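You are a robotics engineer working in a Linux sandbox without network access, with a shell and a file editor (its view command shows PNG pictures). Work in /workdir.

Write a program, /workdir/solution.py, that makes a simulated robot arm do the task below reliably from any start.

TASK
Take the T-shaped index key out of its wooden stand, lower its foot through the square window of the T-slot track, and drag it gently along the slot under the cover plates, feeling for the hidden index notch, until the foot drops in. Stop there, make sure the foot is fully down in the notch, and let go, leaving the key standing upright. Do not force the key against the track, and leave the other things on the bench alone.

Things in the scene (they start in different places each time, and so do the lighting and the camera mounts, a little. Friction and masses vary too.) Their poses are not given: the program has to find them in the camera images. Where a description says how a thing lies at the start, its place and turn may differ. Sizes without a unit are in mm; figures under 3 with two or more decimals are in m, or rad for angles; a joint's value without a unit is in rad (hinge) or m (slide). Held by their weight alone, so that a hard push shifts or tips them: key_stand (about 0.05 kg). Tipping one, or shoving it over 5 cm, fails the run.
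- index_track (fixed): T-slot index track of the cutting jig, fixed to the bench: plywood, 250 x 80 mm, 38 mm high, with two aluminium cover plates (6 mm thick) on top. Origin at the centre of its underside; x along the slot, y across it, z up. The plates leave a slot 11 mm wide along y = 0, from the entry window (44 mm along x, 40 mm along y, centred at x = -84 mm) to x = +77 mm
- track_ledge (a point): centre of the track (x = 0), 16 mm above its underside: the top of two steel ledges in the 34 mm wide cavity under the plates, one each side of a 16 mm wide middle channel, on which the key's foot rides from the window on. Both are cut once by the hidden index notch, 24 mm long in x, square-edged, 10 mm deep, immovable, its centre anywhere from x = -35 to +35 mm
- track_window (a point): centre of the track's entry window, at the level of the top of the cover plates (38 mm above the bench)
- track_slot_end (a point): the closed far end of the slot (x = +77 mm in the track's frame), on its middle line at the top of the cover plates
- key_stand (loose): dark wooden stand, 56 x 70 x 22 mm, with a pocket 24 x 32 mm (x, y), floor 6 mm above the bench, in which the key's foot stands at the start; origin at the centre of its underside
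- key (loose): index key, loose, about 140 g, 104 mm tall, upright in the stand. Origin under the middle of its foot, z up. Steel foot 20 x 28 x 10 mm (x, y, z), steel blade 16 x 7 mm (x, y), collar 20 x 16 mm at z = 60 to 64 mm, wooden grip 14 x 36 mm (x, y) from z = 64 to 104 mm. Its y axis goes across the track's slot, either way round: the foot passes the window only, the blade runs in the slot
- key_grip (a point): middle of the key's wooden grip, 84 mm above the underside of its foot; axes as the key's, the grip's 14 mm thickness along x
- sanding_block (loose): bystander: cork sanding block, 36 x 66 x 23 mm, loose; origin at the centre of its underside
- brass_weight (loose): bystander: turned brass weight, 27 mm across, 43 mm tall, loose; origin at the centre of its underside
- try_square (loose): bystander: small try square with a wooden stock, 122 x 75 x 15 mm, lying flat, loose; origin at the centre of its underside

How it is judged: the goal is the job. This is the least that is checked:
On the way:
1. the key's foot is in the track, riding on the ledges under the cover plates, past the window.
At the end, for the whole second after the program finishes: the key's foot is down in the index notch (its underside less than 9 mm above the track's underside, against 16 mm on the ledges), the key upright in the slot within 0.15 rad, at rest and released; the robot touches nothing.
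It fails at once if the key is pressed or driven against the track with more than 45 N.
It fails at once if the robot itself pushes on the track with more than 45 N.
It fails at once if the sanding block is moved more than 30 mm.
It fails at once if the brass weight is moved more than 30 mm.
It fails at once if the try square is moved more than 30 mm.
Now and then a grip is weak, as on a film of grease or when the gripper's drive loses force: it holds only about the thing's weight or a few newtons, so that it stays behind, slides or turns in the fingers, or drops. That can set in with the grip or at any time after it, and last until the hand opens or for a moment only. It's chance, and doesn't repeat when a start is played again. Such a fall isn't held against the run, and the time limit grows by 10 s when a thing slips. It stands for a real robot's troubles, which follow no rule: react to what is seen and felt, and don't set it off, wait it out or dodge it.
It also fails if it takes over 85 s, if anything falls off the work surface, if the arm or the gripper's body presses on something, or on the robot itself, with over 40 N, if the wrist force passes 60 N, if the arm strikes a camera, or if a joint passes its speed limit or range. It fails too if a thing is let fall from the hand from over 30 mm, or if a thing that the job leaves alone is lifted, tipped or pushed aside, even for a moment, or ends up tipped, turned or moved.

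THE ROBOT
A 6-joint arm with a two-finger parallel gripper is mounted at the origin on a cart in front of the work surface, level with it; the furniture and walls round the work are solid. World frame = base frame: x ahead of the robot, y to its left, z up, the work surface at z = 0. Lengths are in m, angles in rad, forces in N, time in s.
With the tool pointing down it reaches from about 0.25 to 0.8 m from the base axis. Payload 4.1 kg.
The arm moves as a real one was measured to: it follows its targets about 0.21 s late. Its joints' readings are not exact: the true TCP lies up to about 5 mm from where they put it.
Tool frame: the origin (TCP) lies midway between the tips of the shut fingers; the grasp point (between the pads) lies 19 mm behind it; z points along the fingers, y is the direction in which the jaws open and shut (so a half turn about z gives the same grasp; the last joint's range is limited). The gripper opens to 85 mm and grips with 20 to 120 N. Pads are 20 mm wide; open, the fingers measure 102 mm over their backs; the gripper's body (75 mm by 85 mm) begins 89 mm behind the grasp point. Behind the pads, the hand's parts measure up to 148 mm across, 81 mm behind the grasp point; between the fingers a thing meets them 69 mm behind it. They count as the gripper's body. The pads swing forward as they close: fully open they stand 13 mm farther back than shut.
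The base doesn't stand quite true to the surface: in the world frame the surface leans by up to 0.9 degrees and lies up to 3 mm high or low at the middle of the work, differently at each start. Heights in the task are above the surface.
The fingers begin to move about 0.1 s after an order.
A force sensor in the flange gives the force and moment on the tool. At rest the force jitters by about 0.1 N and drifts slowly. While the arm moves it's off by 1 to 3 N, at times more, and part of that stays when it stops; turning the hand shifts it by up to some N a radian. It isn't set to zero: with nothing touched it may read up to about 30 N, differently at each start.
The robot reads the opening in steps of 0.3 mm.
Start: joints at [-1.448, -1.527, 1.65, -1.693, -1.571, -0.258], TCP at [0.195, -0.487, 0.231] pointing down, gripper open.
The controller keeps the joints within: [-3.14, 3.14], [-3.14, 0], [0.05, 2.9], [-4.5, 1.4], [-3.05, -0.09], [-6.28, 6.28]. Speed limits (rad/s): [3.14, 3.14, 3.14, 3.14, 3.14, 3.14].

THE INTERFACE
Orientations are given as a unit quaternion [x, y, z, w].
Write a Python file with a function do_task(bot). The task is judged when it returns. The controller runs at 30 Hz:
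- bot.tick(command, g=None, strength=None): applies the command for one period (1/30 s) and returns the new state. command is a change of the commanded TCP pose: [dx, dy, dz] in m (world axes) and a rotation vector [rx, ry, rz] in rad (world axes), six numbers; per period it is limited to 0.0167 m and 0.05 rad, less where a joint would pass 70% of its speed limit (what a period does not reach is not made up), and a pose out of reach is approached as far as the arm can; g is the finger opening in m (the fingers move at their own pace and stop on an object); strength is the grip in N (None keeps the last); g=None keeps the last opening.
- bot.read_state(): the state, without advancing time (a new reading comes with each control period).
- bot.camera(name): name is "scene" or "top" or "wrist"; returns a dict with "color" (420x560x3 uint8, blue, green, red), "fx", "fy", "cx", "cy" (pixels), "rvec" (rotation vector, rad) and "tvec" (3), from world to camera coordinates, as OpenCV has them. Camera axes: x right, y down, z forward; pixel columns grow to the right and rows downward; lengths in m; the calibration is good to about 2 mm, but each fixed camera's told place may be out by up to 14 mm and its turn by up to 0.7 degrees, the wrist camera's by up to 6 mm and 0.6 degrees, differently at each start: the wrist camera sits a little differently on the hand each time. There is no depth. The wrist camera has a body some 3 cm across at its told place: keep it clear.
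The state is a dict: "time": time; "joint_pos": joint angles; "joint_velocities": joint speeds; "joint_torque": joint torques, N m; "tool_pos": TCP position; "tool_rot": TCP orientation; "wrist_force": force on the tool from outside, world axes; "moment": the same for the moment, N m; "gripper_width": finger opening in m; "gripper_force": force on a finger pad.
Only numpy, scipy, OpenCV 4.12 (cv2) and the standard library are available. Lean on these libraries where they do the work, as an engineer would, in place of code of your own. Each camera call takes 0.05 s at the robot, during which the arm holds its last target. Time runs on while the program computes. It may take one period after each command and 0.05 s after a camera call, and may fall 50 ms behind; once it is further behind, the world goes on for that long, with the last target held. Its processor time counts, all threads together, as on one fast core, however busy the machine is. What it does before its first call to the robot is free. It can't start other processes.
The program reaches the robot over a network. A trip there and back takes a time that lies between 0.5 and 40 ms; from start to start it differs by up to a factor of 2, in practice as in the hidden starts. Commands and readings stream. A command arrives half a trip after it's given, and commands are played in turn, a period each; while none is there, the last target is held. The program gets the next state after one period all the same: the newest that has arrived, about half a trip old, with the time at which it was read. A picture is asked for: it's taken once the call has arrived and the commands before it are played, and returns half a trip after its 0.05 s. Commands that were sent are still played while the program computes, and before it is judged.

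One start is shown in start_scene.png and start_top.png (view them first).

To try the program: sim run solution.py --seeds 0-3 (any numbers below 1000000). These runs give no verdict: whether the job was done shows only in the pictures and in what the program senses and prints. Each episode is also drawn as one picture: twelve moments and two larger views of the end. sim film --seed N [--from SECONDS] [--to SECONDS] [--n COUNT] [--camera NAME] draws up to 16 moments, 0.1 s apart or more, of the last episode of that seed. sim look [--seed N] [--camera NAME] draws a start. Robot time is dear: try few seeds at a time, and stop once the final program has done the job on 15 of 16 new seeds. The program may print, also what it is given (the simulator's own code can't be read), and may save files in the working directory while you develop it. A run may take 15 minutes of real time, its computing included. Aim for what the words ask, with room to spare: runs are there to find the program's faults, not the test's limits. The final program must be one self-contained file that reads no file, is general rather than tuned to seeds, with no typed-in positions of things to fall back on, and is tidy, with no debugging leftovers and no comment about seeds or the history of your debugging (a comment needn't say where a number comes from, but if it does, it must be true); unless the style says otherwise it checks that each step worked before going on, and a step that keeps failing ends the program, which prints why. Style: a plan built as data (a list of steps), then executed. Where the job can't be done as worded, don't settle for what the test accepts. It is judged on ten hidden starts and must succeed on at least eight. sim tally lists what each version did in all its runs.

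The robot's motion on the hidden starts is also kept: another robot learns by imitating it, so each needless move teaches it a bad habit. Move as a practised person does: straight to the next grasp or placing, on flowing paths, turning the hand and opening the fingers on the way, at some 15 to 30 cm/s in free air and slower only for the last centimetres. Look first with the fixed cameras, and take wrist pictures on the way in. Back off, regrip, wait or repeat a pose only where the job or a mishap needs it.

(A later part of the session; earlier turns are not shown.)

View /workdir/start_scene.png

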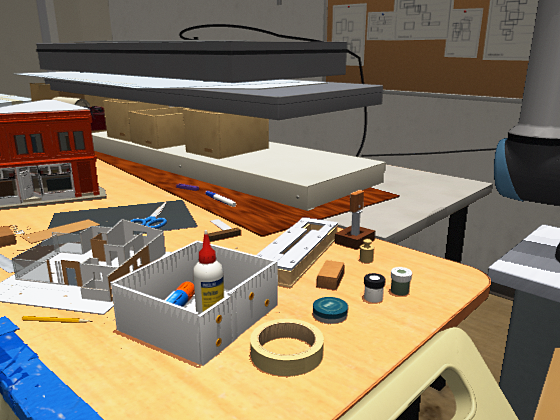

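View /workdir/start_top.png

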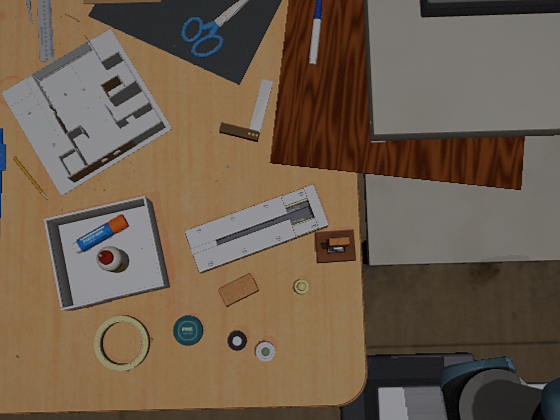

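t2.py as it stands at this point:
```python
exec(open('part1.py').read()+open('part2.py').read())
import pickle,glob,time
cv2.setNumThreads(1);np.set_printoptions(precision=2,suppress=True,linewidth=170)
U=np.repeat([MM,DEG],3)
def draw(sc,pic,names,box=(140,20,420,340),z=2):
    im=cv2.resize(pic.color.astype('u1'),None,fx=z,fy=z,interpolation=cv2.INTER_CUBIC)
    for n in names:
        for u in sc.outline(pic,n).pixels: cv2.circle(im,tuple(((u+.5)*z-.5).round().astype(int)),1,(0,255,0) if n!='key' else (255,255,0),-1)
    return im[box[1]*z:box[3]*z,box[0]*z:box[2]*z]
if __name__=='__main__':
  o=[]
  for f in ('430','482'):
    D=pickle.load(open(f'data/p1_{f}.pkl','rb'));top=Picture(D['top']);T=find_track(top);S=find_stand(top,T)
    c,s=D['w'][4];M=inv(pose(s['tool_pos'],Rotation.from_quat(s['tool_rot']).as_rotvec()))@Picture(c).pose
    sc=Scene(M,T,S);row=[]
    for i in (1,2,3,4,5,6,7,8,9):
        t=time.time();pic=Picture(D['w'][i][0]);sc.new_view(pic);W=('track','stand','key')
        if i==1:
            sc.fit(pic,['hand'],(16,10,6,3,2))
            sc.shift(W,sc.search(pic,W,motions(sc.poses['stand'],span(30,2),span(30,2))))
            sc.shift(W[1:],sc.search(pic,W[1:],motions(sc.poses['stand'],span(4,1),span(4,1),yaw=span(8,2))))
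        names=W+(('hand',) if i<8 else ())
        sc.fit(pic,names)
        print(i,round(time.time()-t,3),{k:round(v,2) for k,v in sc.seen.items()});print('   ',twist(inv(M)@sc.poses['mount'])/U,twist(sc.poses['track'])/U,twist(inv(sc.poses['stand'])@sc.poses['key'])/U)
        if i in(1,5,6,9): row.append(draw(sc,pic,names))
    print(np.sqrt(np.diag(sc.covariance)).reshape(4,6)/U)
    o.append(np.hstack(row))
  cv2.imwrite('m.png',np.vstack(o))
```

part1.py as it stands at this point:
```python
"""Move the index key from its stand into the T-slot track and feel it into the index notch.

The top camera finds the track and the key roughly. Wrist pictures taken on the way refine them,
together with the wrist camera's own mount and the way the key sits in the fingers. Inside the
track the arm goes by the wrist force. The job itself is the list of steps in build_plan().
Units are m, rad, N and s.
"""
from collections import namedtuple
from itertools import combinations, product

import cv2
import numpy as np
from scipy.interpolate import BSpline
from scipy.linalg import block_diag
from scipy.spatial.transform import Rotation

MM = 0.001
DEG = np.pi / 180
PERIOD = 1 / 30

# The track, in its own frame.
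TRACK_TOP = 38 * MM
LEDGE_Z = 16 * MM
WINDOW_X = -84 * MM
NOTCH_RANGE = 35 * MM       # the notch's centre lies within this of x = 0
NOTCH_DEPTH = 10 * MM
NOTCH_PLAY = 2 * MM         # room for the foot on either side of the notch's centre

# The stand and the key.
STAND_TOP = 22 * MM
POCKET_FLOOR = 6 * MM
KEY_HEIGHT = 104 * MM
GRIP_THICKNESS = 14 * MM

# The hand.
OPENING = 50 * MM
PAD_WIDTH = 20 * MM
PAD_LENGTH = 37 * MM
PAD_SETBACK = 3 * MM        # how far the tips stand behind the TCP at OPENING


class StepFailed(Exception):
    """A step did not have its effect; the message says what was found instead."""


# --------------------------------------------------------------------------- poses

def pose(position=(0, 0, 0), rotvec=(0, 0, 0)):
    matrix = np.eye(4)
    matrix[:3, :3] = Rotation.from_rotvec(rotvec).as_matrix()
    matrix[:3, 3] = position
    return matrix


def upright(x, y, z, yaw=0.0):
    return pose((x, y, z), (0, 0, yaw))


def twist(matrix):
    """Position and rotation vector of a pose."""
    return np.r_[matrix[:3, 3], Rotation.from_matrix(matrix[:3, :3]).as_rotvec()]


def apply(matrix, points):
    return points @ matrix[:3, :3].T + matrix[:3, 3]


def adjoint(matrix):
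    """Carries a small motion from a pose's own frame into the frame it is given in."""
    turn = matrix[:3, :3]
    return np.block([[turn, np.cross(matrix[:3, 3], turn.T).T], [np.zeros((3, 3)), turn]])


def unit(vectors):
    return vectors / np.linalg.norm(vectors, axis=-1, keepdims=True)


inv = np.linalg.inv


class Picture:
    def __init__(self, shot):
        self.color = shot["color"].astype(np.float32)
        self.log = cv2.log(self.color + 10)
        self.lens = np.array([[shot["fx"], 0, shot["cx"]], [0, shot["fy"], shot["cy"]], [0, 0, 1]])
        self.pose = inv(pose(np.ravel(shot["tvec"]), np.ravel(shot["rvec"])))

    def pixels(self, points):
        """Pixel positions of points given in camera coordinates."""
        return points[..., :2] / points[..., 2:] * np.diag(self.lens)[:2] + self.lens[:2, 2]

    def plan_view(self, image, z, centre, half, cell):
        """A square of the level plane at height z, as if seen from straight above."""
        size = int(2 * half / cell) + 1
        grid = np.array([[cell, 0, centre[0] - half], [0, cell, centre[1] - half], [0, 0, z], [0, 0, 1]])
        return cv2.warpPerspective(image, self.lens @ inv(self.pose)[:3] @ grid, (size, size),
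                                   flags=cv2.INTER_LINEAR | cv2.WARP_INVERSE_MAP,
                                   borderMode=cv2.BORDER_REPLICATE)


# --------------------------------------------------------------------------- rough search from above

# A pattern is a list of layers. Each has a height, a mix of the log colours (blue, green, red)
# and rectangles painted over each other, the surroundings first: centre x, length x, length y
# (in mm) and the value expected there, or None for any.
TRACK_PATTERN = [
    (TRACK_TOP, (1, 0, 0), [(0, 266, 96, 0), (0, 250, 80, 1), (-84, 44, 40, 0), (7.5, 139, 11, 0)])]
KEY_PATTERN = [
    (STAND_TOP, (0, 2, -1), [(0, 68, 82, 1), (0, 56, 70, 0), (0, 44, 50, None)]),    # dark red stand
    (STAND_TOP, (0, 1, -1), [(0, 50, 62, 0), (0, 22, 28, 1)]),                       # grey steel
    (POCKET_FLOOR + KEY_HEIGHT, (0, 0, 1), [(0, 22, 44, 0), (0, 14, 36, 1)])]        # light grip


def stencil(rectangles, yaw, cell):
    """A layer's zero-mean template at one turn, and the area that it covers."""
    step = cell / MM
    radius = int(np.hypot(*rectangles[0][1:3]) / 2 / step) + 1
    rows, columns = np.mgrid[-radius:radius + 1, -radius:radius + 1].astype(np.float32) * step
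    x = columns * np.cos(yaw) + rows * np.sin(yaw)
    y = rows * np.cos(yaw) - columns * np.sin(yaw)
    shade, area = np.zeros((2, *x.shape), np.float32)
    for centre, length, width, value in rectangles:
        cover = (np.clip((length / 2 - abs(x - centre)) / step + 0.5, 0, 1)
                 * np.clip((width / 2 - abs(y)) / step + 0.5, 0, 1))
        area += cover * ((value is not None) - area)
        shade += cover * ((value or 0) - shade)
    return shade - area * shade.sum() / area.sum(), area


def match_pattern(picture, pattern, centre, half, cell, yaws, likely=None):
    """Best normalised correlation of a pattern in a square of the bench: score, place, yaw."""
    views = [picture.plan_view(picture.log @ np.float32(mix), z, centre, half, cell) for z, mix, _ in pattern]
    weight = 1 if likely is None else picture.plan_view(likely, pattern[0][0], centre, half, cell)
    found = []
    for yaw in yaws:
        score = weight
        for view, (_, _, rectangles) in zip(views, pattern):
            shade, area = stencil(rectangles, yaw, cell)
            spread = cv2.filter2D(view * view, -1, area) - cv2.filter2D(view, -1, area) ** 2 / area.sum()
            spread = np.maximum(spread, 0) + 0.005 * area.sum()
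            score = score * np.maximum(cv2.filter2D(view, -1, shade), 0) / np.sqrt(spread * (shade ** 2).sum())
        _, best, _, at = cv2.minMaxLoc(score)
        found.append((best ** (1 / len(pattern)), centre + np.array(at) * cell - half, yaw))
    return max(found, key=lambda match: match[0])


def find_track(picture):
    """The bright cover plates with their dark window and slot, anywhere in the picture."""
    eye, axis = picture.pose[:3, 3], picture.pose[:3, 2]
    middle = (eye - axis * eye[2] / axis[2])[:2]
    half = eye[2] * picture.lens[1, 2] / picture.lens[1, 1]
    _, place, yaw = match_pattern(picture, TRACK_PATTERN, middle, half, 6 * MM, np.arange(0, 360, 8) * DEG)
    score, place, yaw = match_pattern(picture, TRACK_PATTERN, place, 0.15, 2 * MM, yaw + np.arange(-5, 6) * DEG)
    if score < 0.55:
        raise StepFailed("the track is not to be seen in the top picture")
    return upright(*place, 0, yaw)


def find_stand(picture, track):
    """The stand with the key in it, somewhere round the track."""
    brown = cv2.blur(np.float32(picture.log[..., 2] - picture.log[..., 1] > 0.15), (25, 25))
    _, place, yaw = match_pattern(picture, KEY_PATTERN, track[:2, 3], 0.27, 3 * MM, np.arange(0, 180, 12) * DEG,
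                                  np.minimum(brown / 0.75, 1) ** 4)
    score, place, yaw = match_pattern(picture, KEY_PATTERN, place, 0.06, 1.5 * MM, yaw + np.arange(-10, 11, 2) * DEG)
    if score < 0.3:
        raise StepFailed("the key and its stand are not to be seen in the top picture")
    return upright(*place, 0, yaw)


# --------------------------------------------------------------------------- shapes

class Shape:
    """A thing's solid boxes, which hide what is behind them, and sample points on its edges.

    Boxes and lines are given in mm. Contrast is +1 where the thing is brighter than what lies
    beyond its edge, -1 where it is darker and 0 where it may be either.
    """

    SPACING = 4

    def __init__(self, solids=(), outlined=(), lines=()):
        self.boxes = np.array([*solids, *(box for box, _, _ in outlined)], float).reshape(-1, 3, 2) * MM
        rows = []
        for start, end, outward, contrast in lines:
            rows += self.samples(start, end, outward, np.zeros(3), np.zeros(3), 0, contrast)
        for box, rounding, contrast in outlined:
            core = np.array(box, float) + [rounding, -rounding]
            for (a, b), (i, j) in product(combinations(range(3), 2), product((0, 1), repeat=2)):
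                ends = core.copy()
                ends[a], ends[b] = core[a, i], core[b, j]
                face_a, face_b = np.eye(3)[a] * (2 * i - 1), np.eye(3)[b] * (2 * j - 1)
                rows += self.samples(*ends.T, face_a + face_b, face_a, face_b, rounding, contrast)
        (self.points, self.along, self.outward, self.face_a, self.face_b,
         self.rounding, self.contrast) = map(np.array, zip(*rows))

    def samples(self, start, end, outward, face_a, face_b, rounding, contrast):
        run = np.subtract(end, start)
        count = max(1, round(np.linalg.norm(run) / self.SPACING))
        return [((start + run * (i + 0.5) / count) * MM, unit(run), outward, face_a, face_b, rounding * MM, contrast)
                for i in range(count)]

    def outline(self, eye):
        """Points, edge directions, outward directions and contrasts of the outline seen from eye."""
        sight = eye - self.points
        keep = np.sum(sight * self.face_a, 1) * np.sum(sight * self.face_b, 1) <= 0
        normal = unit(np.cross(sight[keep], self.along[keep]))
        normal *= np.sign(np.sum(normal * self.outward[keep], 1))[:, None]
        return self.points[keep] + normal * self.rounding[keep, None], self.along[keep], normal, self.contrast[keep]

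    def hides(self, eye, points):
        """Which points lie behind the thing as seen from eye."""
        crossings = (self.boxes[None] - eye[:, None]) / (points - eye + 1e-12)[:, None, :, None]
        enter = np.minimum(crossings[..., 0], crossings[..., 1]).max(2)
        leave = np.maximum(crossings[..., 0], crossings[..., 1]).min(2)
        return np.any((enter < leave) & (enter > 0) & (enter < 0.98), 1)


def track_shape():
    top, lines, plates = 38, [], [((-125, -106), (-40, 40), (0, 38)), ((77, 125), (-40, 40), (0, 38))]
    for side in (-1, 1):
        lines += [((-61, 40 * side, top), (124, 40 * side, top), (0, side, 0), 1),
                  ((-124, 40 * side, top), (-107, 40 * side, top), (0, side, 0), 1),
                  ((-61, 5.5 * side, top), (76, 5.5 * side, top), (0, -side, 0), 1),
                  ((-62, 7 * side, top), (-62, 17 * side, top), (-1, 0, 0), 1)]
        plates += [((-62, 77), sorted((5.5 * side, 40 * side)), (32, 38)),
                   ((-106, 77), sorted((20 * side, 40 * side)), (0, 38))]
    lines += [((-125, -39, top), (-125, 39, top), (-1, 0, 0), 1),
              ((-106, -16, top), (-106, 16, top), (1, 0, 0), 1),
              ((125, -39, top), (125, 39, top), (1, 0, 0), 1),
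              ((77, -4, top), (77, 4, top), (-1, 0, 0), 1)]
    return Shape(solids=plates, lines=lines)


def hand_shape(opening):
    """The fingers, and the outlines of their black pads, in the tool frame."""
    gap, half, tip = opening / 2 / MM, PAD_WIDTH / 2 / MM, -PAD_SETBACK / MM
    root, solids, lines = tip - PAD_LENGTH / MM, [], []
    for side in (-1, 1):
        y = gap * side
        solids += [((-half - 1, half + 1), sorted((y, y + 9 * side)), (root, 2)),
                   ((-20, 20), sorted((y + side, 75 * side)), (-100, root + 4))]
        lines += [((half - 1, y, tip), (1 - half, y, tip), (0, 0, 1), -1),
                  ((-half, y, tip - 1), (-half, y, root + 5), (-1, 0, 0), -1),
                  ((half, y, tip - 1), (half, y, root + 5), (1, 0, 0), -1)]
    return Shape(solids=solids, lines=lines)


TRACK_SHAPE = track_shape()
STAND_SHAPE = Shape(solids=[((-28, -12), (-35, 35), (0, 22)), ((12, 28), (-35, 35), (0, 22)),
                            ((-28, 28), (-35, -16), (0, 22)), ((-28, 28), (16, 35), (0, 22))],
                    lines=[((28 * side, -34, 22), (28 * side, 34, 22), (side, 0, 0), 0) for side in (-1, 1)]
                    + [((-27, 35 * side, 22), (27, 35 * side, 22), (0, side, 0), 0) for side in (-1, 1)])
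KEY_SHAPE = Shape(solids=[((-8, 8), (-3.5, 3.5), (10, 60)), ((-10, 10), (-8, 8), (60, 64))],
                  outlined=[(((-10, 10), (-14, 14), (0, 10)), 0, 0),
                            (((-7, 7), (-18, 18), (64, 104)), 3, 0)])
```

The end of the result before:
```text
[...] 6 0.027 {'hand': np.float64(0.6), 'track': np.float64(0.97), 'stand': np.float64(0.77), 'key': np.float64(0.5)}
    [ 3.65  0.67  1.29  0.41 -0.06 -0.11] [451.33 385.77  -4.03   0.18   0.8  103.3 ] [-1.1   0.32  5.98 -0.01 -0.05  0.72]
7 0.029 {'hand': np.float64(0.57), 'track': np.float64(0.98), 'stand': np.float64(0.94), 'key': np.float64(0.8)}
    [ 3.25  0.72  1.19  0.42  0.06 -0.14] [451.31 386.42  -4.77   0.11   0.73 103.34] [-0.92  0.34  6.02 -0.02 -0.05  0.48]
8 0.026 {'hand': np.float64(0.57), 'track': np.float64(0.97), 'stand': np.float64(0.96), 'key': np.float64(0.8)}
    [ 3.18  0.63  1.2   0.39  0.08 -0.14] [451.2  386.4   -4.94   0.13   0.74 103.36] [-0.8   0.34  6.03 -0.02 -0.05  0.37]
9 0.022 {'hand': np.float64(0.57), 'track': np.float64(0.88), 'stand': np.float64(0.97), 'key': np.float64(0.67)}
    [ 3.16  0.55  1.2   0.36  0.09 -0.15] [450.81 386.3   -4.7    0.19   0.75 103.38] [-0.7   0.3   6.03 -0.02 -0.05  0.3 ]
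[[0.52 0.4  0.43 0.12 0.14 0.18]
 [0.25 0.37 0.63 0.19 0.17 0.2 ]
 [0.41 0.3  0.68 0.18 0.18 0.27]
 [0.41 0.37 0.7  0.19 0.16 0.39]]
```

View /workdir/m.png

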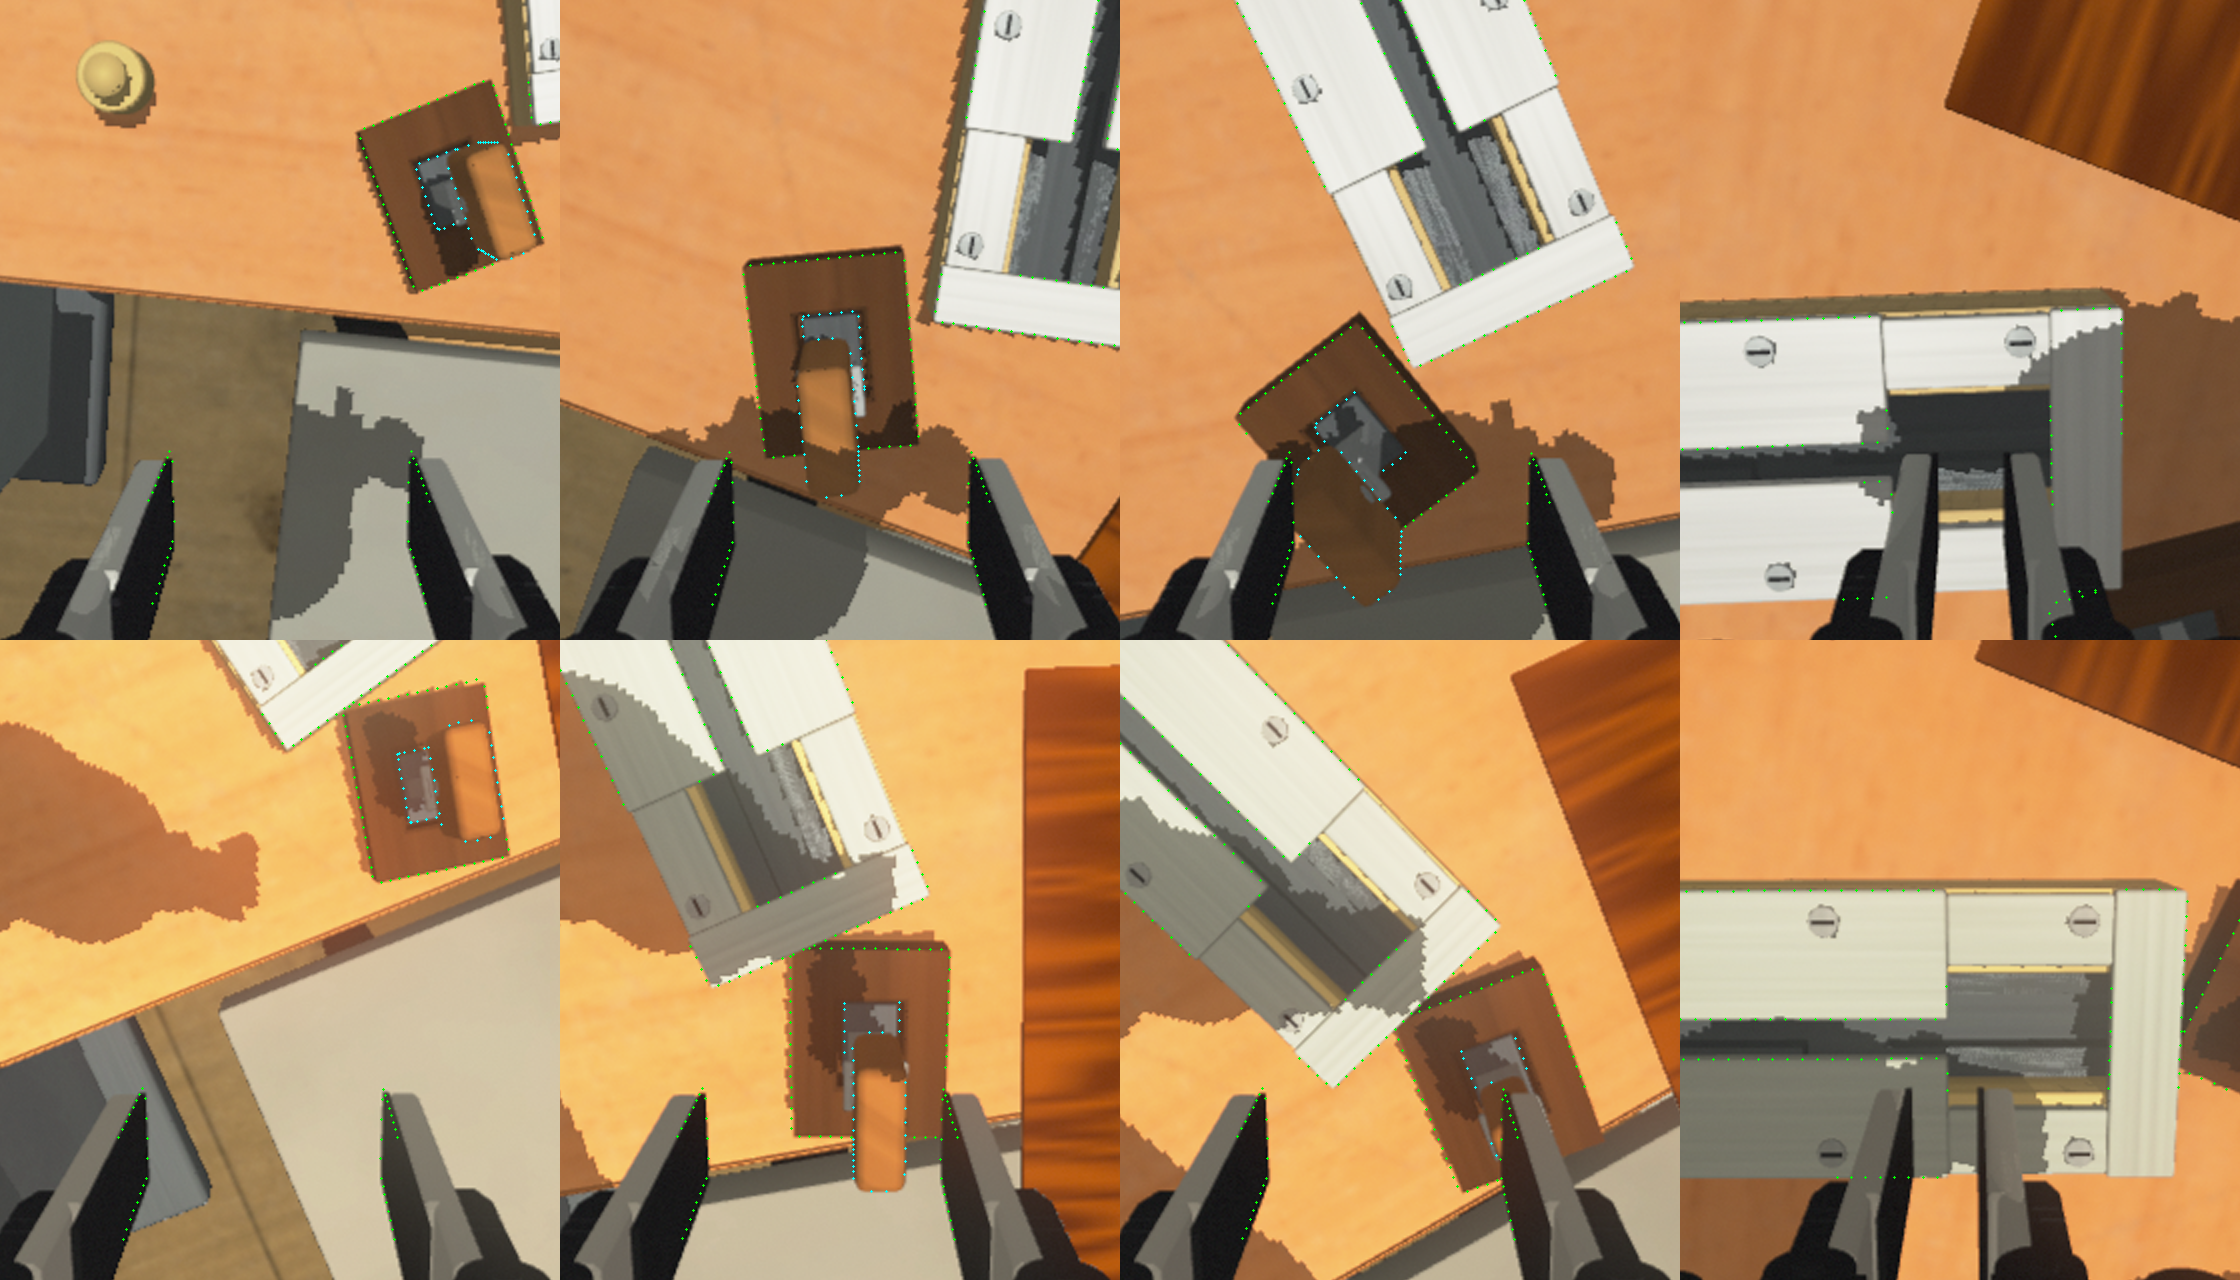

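```bash
cd /workdir; cat > t3.py <<'E'
exec(open('t2.py').read().split("if __name__")[0])
from scipy.optimize import least_squares
for f in ('430','482'):
    D=pickle.load(open(f'data/p1_{f}.pkl','rb'));top=Picture(D['top']);T=find_track(top);S=find_stand(top,T)
    c,s=D['w'][4];M=inv(pose(s['tool_pos'],Rotation.from_quat(s['tool_rot']).as_rotvec()))@Picture(c).pose
    sc=Scene(M,T,S);obs=[]
    for i in (1,2,3,4,5,6,7,8,9):
        pic=Picture(D['w'][i][0]);sc.new_view(pic);W=('track','stand','key')
        if i==1:
            sc.shift(W,sc.search(pic,W,motions(sc.poses['stand'],span(30,2),span(30,2))))
        if i==8: sc.shapes['hand']=hand_shape(.014)
        sc.fit(pic,W)
        o=sc.outline(pic,'track');m,st=sc.find_edges(pic,o,2);k=st>.3
        P=apply(inv(sc.in_camera('track')),o.points)[k]
        obs.append((sc.tool,P,(o.pixels+o.normals*m[:,None])[k],o.normals[k]))
    T0=sc.poses['track'];K=pic.lens
    def res(x,use,obs):
        x=x*use;Mx=M@pose(x[:3]*MM,x[3:6]*DEG);Tx=T0@pose(x[6:9]*MM,x[9:12]*DEG);r=[]
        for tool,P,uv,n in obs:
            q=apply(inv(tool@Mx)@Tx,P);q=q[:,:2]/q[:,2:];q=q*(1+x[12]*.01+x[13]*(q**2).sum(1,keepdims=True))
            r.append(((q*K[0,0]+K[:2,2]-uv)*n).sum(1)+x[14])
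        return np.r_[np.concatenate(r),x[:12]*np.array([.3]*3+[3]*3+[.01]*3+[.1]*3)*.5]
    for name,ob in(('all',obs),('static',[obs[i] for i in(3,4,6,8)])):
      for e in([0,0,0],[0,0,1],[1,0,0],[0,1,0],[1,1,1]):
        use=np.r_[np.ones(12),e];r=least_squares(res,np.zeros(15),args=(use,ob),loss='soft_l1',f_scale=.3)
        print(name,e,round(r.cost,1),round(np.median(abs(r.fun)),3),(r.x*use)[[0,1,2,3,4,5,12,13,14]],twist(T0@pose(r.x[6:9]*MM,r.x[9:12]*DEG))/U)
    cv2.imwrite(f'z{f}.png',cv2.resize(D['w'][5][0]['color'][235:400,170:400],None,fx=6,fy=6,interpolation=cv2.INTER_CUBIC))
cv2.imwrite('m.png',np.vstack([cv2.imread('z430.png'),cv2.imread('z482.png')]))
E
OPENBLAS_NUM_THREADS=1 python3 t3.py
```

View /workdir/m.png

```text
all [0, 0, 0] 19.1 0.142 [-3.31 -3.42 -0.43 -0.    0.38  0.22  0.    0.    0.  ] [457.15 396.43  -0.23   0.85   0.25 104.16]
all [0, 0, 1] 13.4 0.119 [-3.24 -3.13 -0.41  0.02  0.39  0.21  0.    0.   -0.17] [457.27 396.34   0.35   0.74   0.06 104.16]
all [1, 0, 0] 19.0 0.144 [-3.54 -3.69 -0.44  0.    0.42  0.21  0.4   0.    0.  ] [457.15 396.43  -1.46   0.84   0.22 104.16]
all [0, 1, 0] 19.1 0.14 [-3.36 -3.43 -0.43  0.    0.39  0.22 -0.    0.    0.  ] [457.13 396.42  -0.36   0.85   0.28 104.16]
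all [1, 1, 1] 13.4 0.118 [-3.21 -3.12 -0.42  0.02  0.38  0.21 -0.02 -0.   -0.17] [457.28 396.34   0.45   0.74   0.05 104.16]
static [0, 0, 0] 10.5 0.154 [-3.94 -3.18 -0.43  0.01  0.48  0.05  0.    0.    0.  ] [456.84 396.36  -0.24   0.67   0.07 104.34]
static [0, 0, 1] 7.7 0.126 [-3.55 -2.95 -0.42  0.01  0.44  0.05  0.    0.   -0.17] [456.89 396.22   0.5    0.65   0.04 104.33]
static [1, 0, 0] 10.4 0.158 [-4.25 -3.55 -0.44  0.01  0.54  0.05  0.56  0.    0.  ] [456.88 396.37  -1.9    0.65   0.03 104.33]
static [0, 1, 0] 10.4 0.152 [-3.95 -3.19 -0.43  0.01  0.49  0.05 -0.    0.    0.  ] [456.82 396.34  -0.32   0.67   0.1  104.34]
static [1, 1, 1] 7.7 0.127 [-3.55 -2.96 -0.42  0.01  0.44  0.05  0.04 -0.   -0.18] [456.92 396.24   0.51   0.65  -0.02 104.32]
all [0, 0, 0] 33.8 0.177 [ 3.44 -2.37 -0.39  0.01  0.06  0.17  0.    0.    0.  ] [452.63 386.76  -4.03   0.77   0.69 102.99]
all [0, 0, 1] 27.5 0.143 [ 3.32 -2.17 -0.37  0.05  0.1   0.14 -0.    0.   -0.17] [452.68 386.73  -3.45   0.81   0.7  103.01]
all [1, 0, 0] 33.3 0.172 [ 3.55 -1.89 -0.35 -0.03  0.03  0.2  -1.02  0.    0.  ] [452.56 386.77  -1.09   0.83   0.91 102.96]
all [0, 1, 0] 33.8 0.176 [ 3.45 -2.38 -0.39  0.01  0.06  0.17 -0.   -0.    0.  ] [452.64 386.78  -3.96   0.8    0.68 102.98]
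all [1, 1, 1] 27.2 0.137 [ 3.4  -1.81 -0.34  0.01  0.08  0.17 -0.77  0.   -0.17] [452.63 386.73  -1.25   0.84   0.85 102.99]
static [0, 0, 0] 20.3 0.203 [ 3.48 -2.09 -0.36  0.03  0.1   0.01  0.    0.    0.  ] [452.59 386.62  -3.67   0.67   0.29 103.15]
static [0, 0, 1] 17.2 0.149 [ 3.51 -2.08 -0.36  0.04  0.1   0.01  0.    0.   -0.17] [452.6  386.56  -3.18   0.72   0.47 103.15]
static [1, 0, 0] 19.8 0.185 [ 3.52 -1.53 -0.3  -0.02  0.08  0.01 -1.24  0.    0.  ] [452.31 386.54  -0.32   0.87   0.69 103.15]
static [0, 1, 0] 20.2 0.198 [ 3.49 -2.1  -0.37  0.03  0.1   0.01 -0.   -0.01  0.  ] [452.59 386.67  -3.39   0.79   0.26 103.12]
static [1, 1, 1] 17.0 0.144 [ 3.54 -1.73 -0.33  0.    0.09  0.01 -0.74 -0.   -0.16] [452.47 386.55  -1.05   0.85   0.65 103.15]
```

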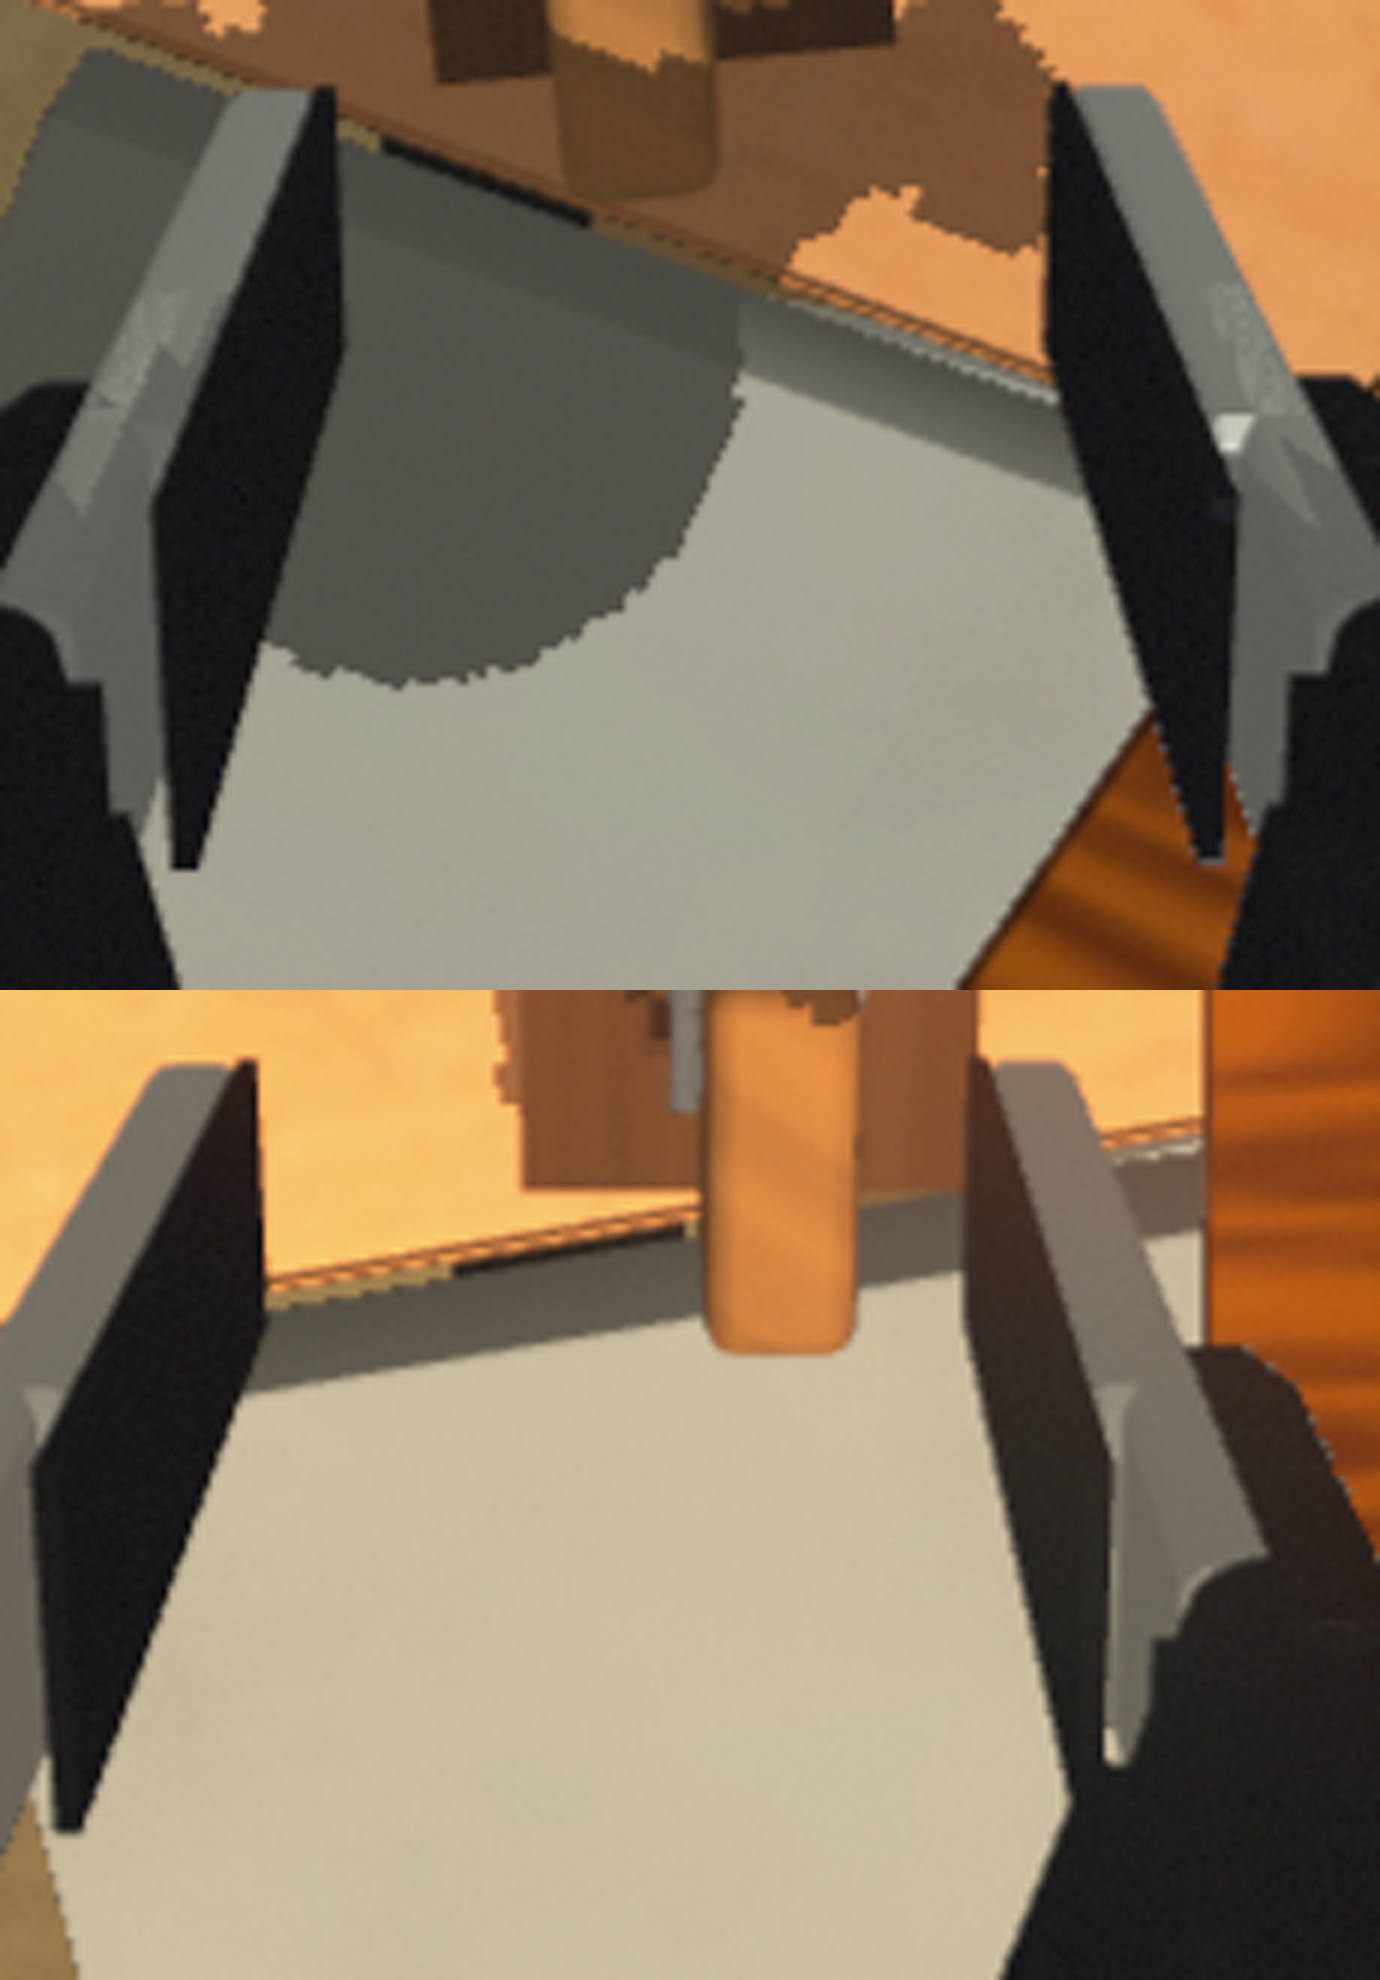

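```bash
cd /workdir; cat > t4.py <<'E'
exec(open('t2.py').read().split("if __name__")[0])
from scipy.optimize import least_squares
D=pickle.load(open(f'data/p1_430.pkl','rb'));c,s=D['w'][4];pic=Picture(c);M=inv(pose(s['tool_pos'],Rotation.from_quat(s['tool_rot']).as_rotvec()))@pic.pose
obs=[[(335,86),(346,345),(198,869),(172,869),(152,512),(314,86),(1050,83),(1044,345),(1198,860),(1224,860),(1239,495),(1070,83)],
[(257,69),(267,330),(82,843),(55,843),(32,477),(237,69),(968,64),(963,327),(np.nan,)*2,(np.nan,)*2,(1113,472),(988,64)]]
obs=(np.array(obs)+.5)/6-.5+[170,235]
B=np.array([[-3.24,-3.13,-.41,.02,.39,.21],[3.32,-2.17,-.37,.05,.1,.14]])
def res(x):
    xc,hw,zt,L,th,g,gr=x[:7];xn,xf,zr=xc+hw,xc-hw,zt-L;r=[]
    P=np.array([p for s in(-1,1) for p in[(xn,s*g,zt),(xf,s*g,zt),(xf,s*gr,zr),(xf,s*(gr+th),zr),(xn,s*(gr+th),zr),(xn,s*(g+th),zt)]])*MM
    for i in(0,1):
        m=x[7+6*i:13+6*i];r+=[np.nan_to_num(pic.pixels(apply(inv(M@pose(m[:3]*MM,m[3:]*DEG)),P))-obs[i]).ravel()/.3,(m-B[i])/[.7,.7,3,.15,.15,.2]]
    return np.r_[np.concatenate(r),(g-25.05)/.3]
r=least_squares(res,np.r_[0,11,-3,37,1.5,25,25,B.ravel()]);print(r.x[:7],r.x[7:].reshape(2,6),r.cost,r.fun,np.sqrt(np.diag(inv(r.jac.T@r.jac))))
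E
python3 t4.py
```

```text
[ 0.66  9.93 -4.85 61.45  1.33 25.06 25.01] [[-3.57 -3.25 -0.09  0.1   0.42  0.42]
 [ 3.12 -2.05 -0.69  0.11  0.12  0.36]] 16.294790834345964 [ 0.03  0.08 -0.43  2.2   0.52  0.31  0.17  0.44 -0.28 -2.48  1.13  0.16  0.15 -1.12 -0.28 -0.85 -0.59  0.22 -0.32  0.09  0.29  1.97 -0.43 -1.19 -0.47 -0.18  0.11  0.54
  0.22  1.06 -0.82 -0.27  0.33  0.45  0.01 -1.23  0.3  -1.15 -0.74  1.44 -0.24 -0.21  0.32  0.27  0.47 -0.13  0.    0.    0.    0.    0.57  0.66 -0.27  0.21 -0.29  0.18
 -0.11  0.39  0.12  1.12  0.03] [1.17 0.12 3.02 0.77 0.05 0.3  0.31 0.2  0.52 2.12 0.11 0.06 0.06 0.22 0.52 2.12 0.11 0.07 0.07]
```

```bash
cd /workdir; python3 - <<'E'
s=open('part1.py').read()
s=s.replace("PAD_LENGTH = 37 * MM\nPAD_SETBACK = 3 * MM        #","PAD_LENGTH = 61 * MM\nPAD_THICKNESS = 1.3 * MM\nPAD_SETBACK = 3.5 * MM      #")
s=s.replace("np.array([*solids, *(box for box, _, _ in outlined)], float).reshape(-1, 3, 2) * MM","np.array(solids, float) * MM")
s=s.replace("def __init__(self, solids=(), outlined=(), lines=()):","def __init__(self, solids, outlined=(), lines=()):")
a=s.index('def hand_shape')
s=s[:a]+'''def hand_shape(opening):
    """The fingers, and the outlines of their black pads, in the tool frame."""
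    gap, half, tip = opening / 2 / MM, PAD_WIDTH / 2 / MM, -PAD_SETBACK / MM
    solids, pads = [], []
    for side in (-1, 1):
        face = gap * side
        solids += [((-half - 1, half + 1), sorted((face, face + 9 * side)), (-70, 1)),
                   ((-20, 20), sorted((face + 4 * side, 75 * side)), (-110, -45))]
        pad = ((-half, half), sorted((face, face + side * PAD_THICKNESS / MM)), (tip - PAD_LENGTH / MM, tip))
        pads.append((pad, 0, -1))
    return Shape(solids, outlined=pads)


FOOT = ((-10, 10), (-14, 14), (0, 10))
BLADE = ((-8, 8), (-3.5, 3.5), (10, 60))
COLLAR = ((-10, 10), (-8, 8), (60, 64))
GRIP = ((-7, 7), (-18, 18), (64, 104))
KEY_SHAPE = Shape([FOOT, BLADE, COLLAR, GRIP], outlined=[(FOOT, 0, 0), (GRIP, 3, 0)])
STAND_SHAPE = Shape([((-28, -12), (-35, 35), (0, 22)), ((12, 28), (-35, 35), (0, 22)),
                     ((-28, 28), (-35, -16), (0, 22)), ((-28, 28), (16, 35), (0, 22))],
                    outlined=[(((-28, 28), (-35, 35), (0, 22)), 0, 0)])
TRACK_SHAPE = track_shape()
'''
s=s.replace("Shape(solids=plates, lines=lines)","Shape(plates, lines=lines)")
open('part1.py','w').write(s)
E
OPENBLAS_NUM_THREADS=1 python3 t2.py | sed 's/np.float64//g'
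```

View /workdir/m.png

```text
1 0.053 {'hand': (1.0), 'track': (1.0), 'stand': (0.99), 'key': (0.53)}
    [-3.62 -2.93  1.95  0.12  0.44  0.33] [457.31 395.71  -1.86   0.19   0.17 104.17] [ 0.2  -0.56  5.99 -0.   -0.   -0.26]
2 0.027 {'hand': (1.0), 'track': (1.0), 'stand': (0.77), 'key': (0.87)}
    [-3.61 -2.88  1.93  0.13  0.44  0.35] [458.16 395.93  -2.72   0.12   0.12 103.99] [ 0.19 -0.69  5.98 -0.01 -0.02  0.02]
3 0.024 {'hand': (0.99), 'track': (1.0), 'stand': (1.0), 'key': (0.87)}
    [-3.61 -2.85  1.92  0.14  0.45  0.37] [458.3  395.95  -3.04   0.08   0.13 103.97] [ 0.17 -0.73  5.97 -0.01 -0.02  0.17]
4 0.024 {'hand': (0.99), 'track': (1.0), 'stand': (1.0), 'key': (0.65)}
    [-3.6  -2.81  1.91  0.15  0.45  0.38] [458.36 395.98  -3.16   0.08   0.15 103.95] [ 0.1  -0.76  5.98 -0.02 -0.02 -0.07]
5 0.024 {'hand': (0.99), 'track': (1.0), 'stand': (1.0), 'key': (0.85)}
    [-3.61 -2.79  1.9   0.16  0.45  0.38] [458.2  396.06  -3.15   0.13   0.16 103.94] [ 0.03 -0.7   5.98 -0.03 -0.01 -0.26]
6 0.025 {'hand': (1.0), 'track': (1.0), 'stand': (1.0), 'key': (0.87)}
    [-3.61 -2.75  1.9   0.18  0.45  0.38] [457.81 396.06  -3.11   0.16   0.12 103.98] [ 0.03 -0.63  5.98 -0.04 -0.01 -0.26]
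7 0.024 {'hand': (1.0), 'track': (0.99), 'stand': (1.0), 'key': 0.0}
    [-3.65 -2.68  1.89  0.21  0.46  0.36] [457.5  396.34  -2.71   0.28   0.03 104.05] [ 0.03 -0.55  5.98 -0.05 -0.01 -0.28]
8 0.019 {'hand': (1.0), 'track': (0.99), 'stand': (0.43), 'key': 0.0}
    [-3.65 -2.67  1.89  0.21  0.46  0.36] [457.51 396.38  -2.62   0.3    0.   104.05] [ 0.03 -0.54  5.98 -0.05 -0.   -0.28]
9 0.019 {'hand': (1.0), 'track': (0.89), 'stand': (0.24), 'key': (0.0)}
    [-3.65 -2.7   1.89  0.2   0.46  0.36] [457.24 396.26  -2.68   0.3    0.01 104.06] [ 0.03 -0.54  5.97 -0.05 -0.   -0.28]
[[0.16 0.23 0.12 0.08 0.04 0.08]
 [0.19 0.29 0.54 0.16 0.16 0.11]
 [0.28 0.26 0.6  0.17 0.15 0.17]
 [0.3  0.34 0.62 0.18 0.14 0.44]]
1 0.046 {'hand': (0.87), 'track': (1.0), 'stand': (0.84), 'key': (0.67)}
    [ 2.61 -1.13 -1.4   0.14  0.19 -0.03] [452.48 386.91  -0.1    0.09  -0.03 103.18] [-1.3   0.21  6.01 -0.   -0.01  0.36]
2 0.024 {'hand': (0.86), 'track': (1.0), 'stand': (0.99), 'key': (0.81)}
    [ 2.59 -0.83 -1.28  0.27  0.21  0.01] [452.83 387.07  -1.92   0.09   0.28 103.12] [-1.05  0.1   5.98  0.   -0.    0.54]
3 0.023 {'hand': (0.86), 'track': (0.99), 'stand': (1.0), 'key': (0.95)}
    [ 2.59 -0.77 -1.18  0.3   0.21  0.03] [452.78 387.04  -2.66   0.13   0.38 103.14] [-0.85  0.07  5.97  0.    0.    0.5 ]
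4 0.024 {'hand': (0.86), 'track': (0.99), 'stand': (0.91), 'key': (0.87)}
    [ 2.59 -0.74 -1.1   0.32  0.22  0.04] [452.83 387.04  -2.85   0.15   0.41 103.12] [-0.75  0.06  5.96  0.    0.    0.49]
5 0.024 {'hand': (0.87), 'track': (1.0), 'stand': (0.95), 'key': (0.82)}
    [ 2.61 -0.77 -0.98  0.32  0.22  0.05] [452.62 386.94  -2.91   0.19   0.44 103.12] [-0.68  0.07  5.95 -0.    0.    0.47]
6 0.024 {'hand': (0.89), 'track': (0.97), 'stand': (0.81), 'key': (0.92)}
    [ 2.61 -0.82 -0.87  0.32  0.22  0.06] [452.76 386.91  -3.1    0.22   0.48 103.11] [-0.59  0.09  5.96 -0.    0.    0.51]
7 0.027 {'hand': (0.88), 'track': (0.98), 'stand': (0.93), 'key': (0.8)}
    [ 2.65 -0.97 -0.74  0.27  0.21  0.07] [452.84 386.7   -3.46   0.21   0.6  103.11] [-0.52  0.14  5.96 -0.01 -0.    0.43]
8 0.022 {'hand': (0.88), 'track': (0.97), 'stand': (0.92), 'key': (0.9)}
    [ 2.65 -0.98 -0.74  0.27  0.21  0.07] [452.8  386.68  -3.55   0.22   0.66 103.12] [-0.46  0.18  5.95 -0.02 -0.01  0.36]
9 0.021 {'hand': (0.88), 'track': (0.88), 'stand': (1.0), 'key': (0.69)}
    [ 2.66 -1.   -0.74  0.26  0.2   0.07] [452.51 386.74  -3.27   0.26   0.71 103.14] [-0.4   0.2   5.94 -0.02 -0.01  0.28]
[[0.22 0.27 0.25 0.09 0.06 0.1 ]
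 [0.19 0.28 0.49 0.17 0.15 0.12]
 [0.28 0.24 0.51 0.17 0.15 0.17]
 [0.3  0.31 0.55 0.18 0.13 0.34]]
```

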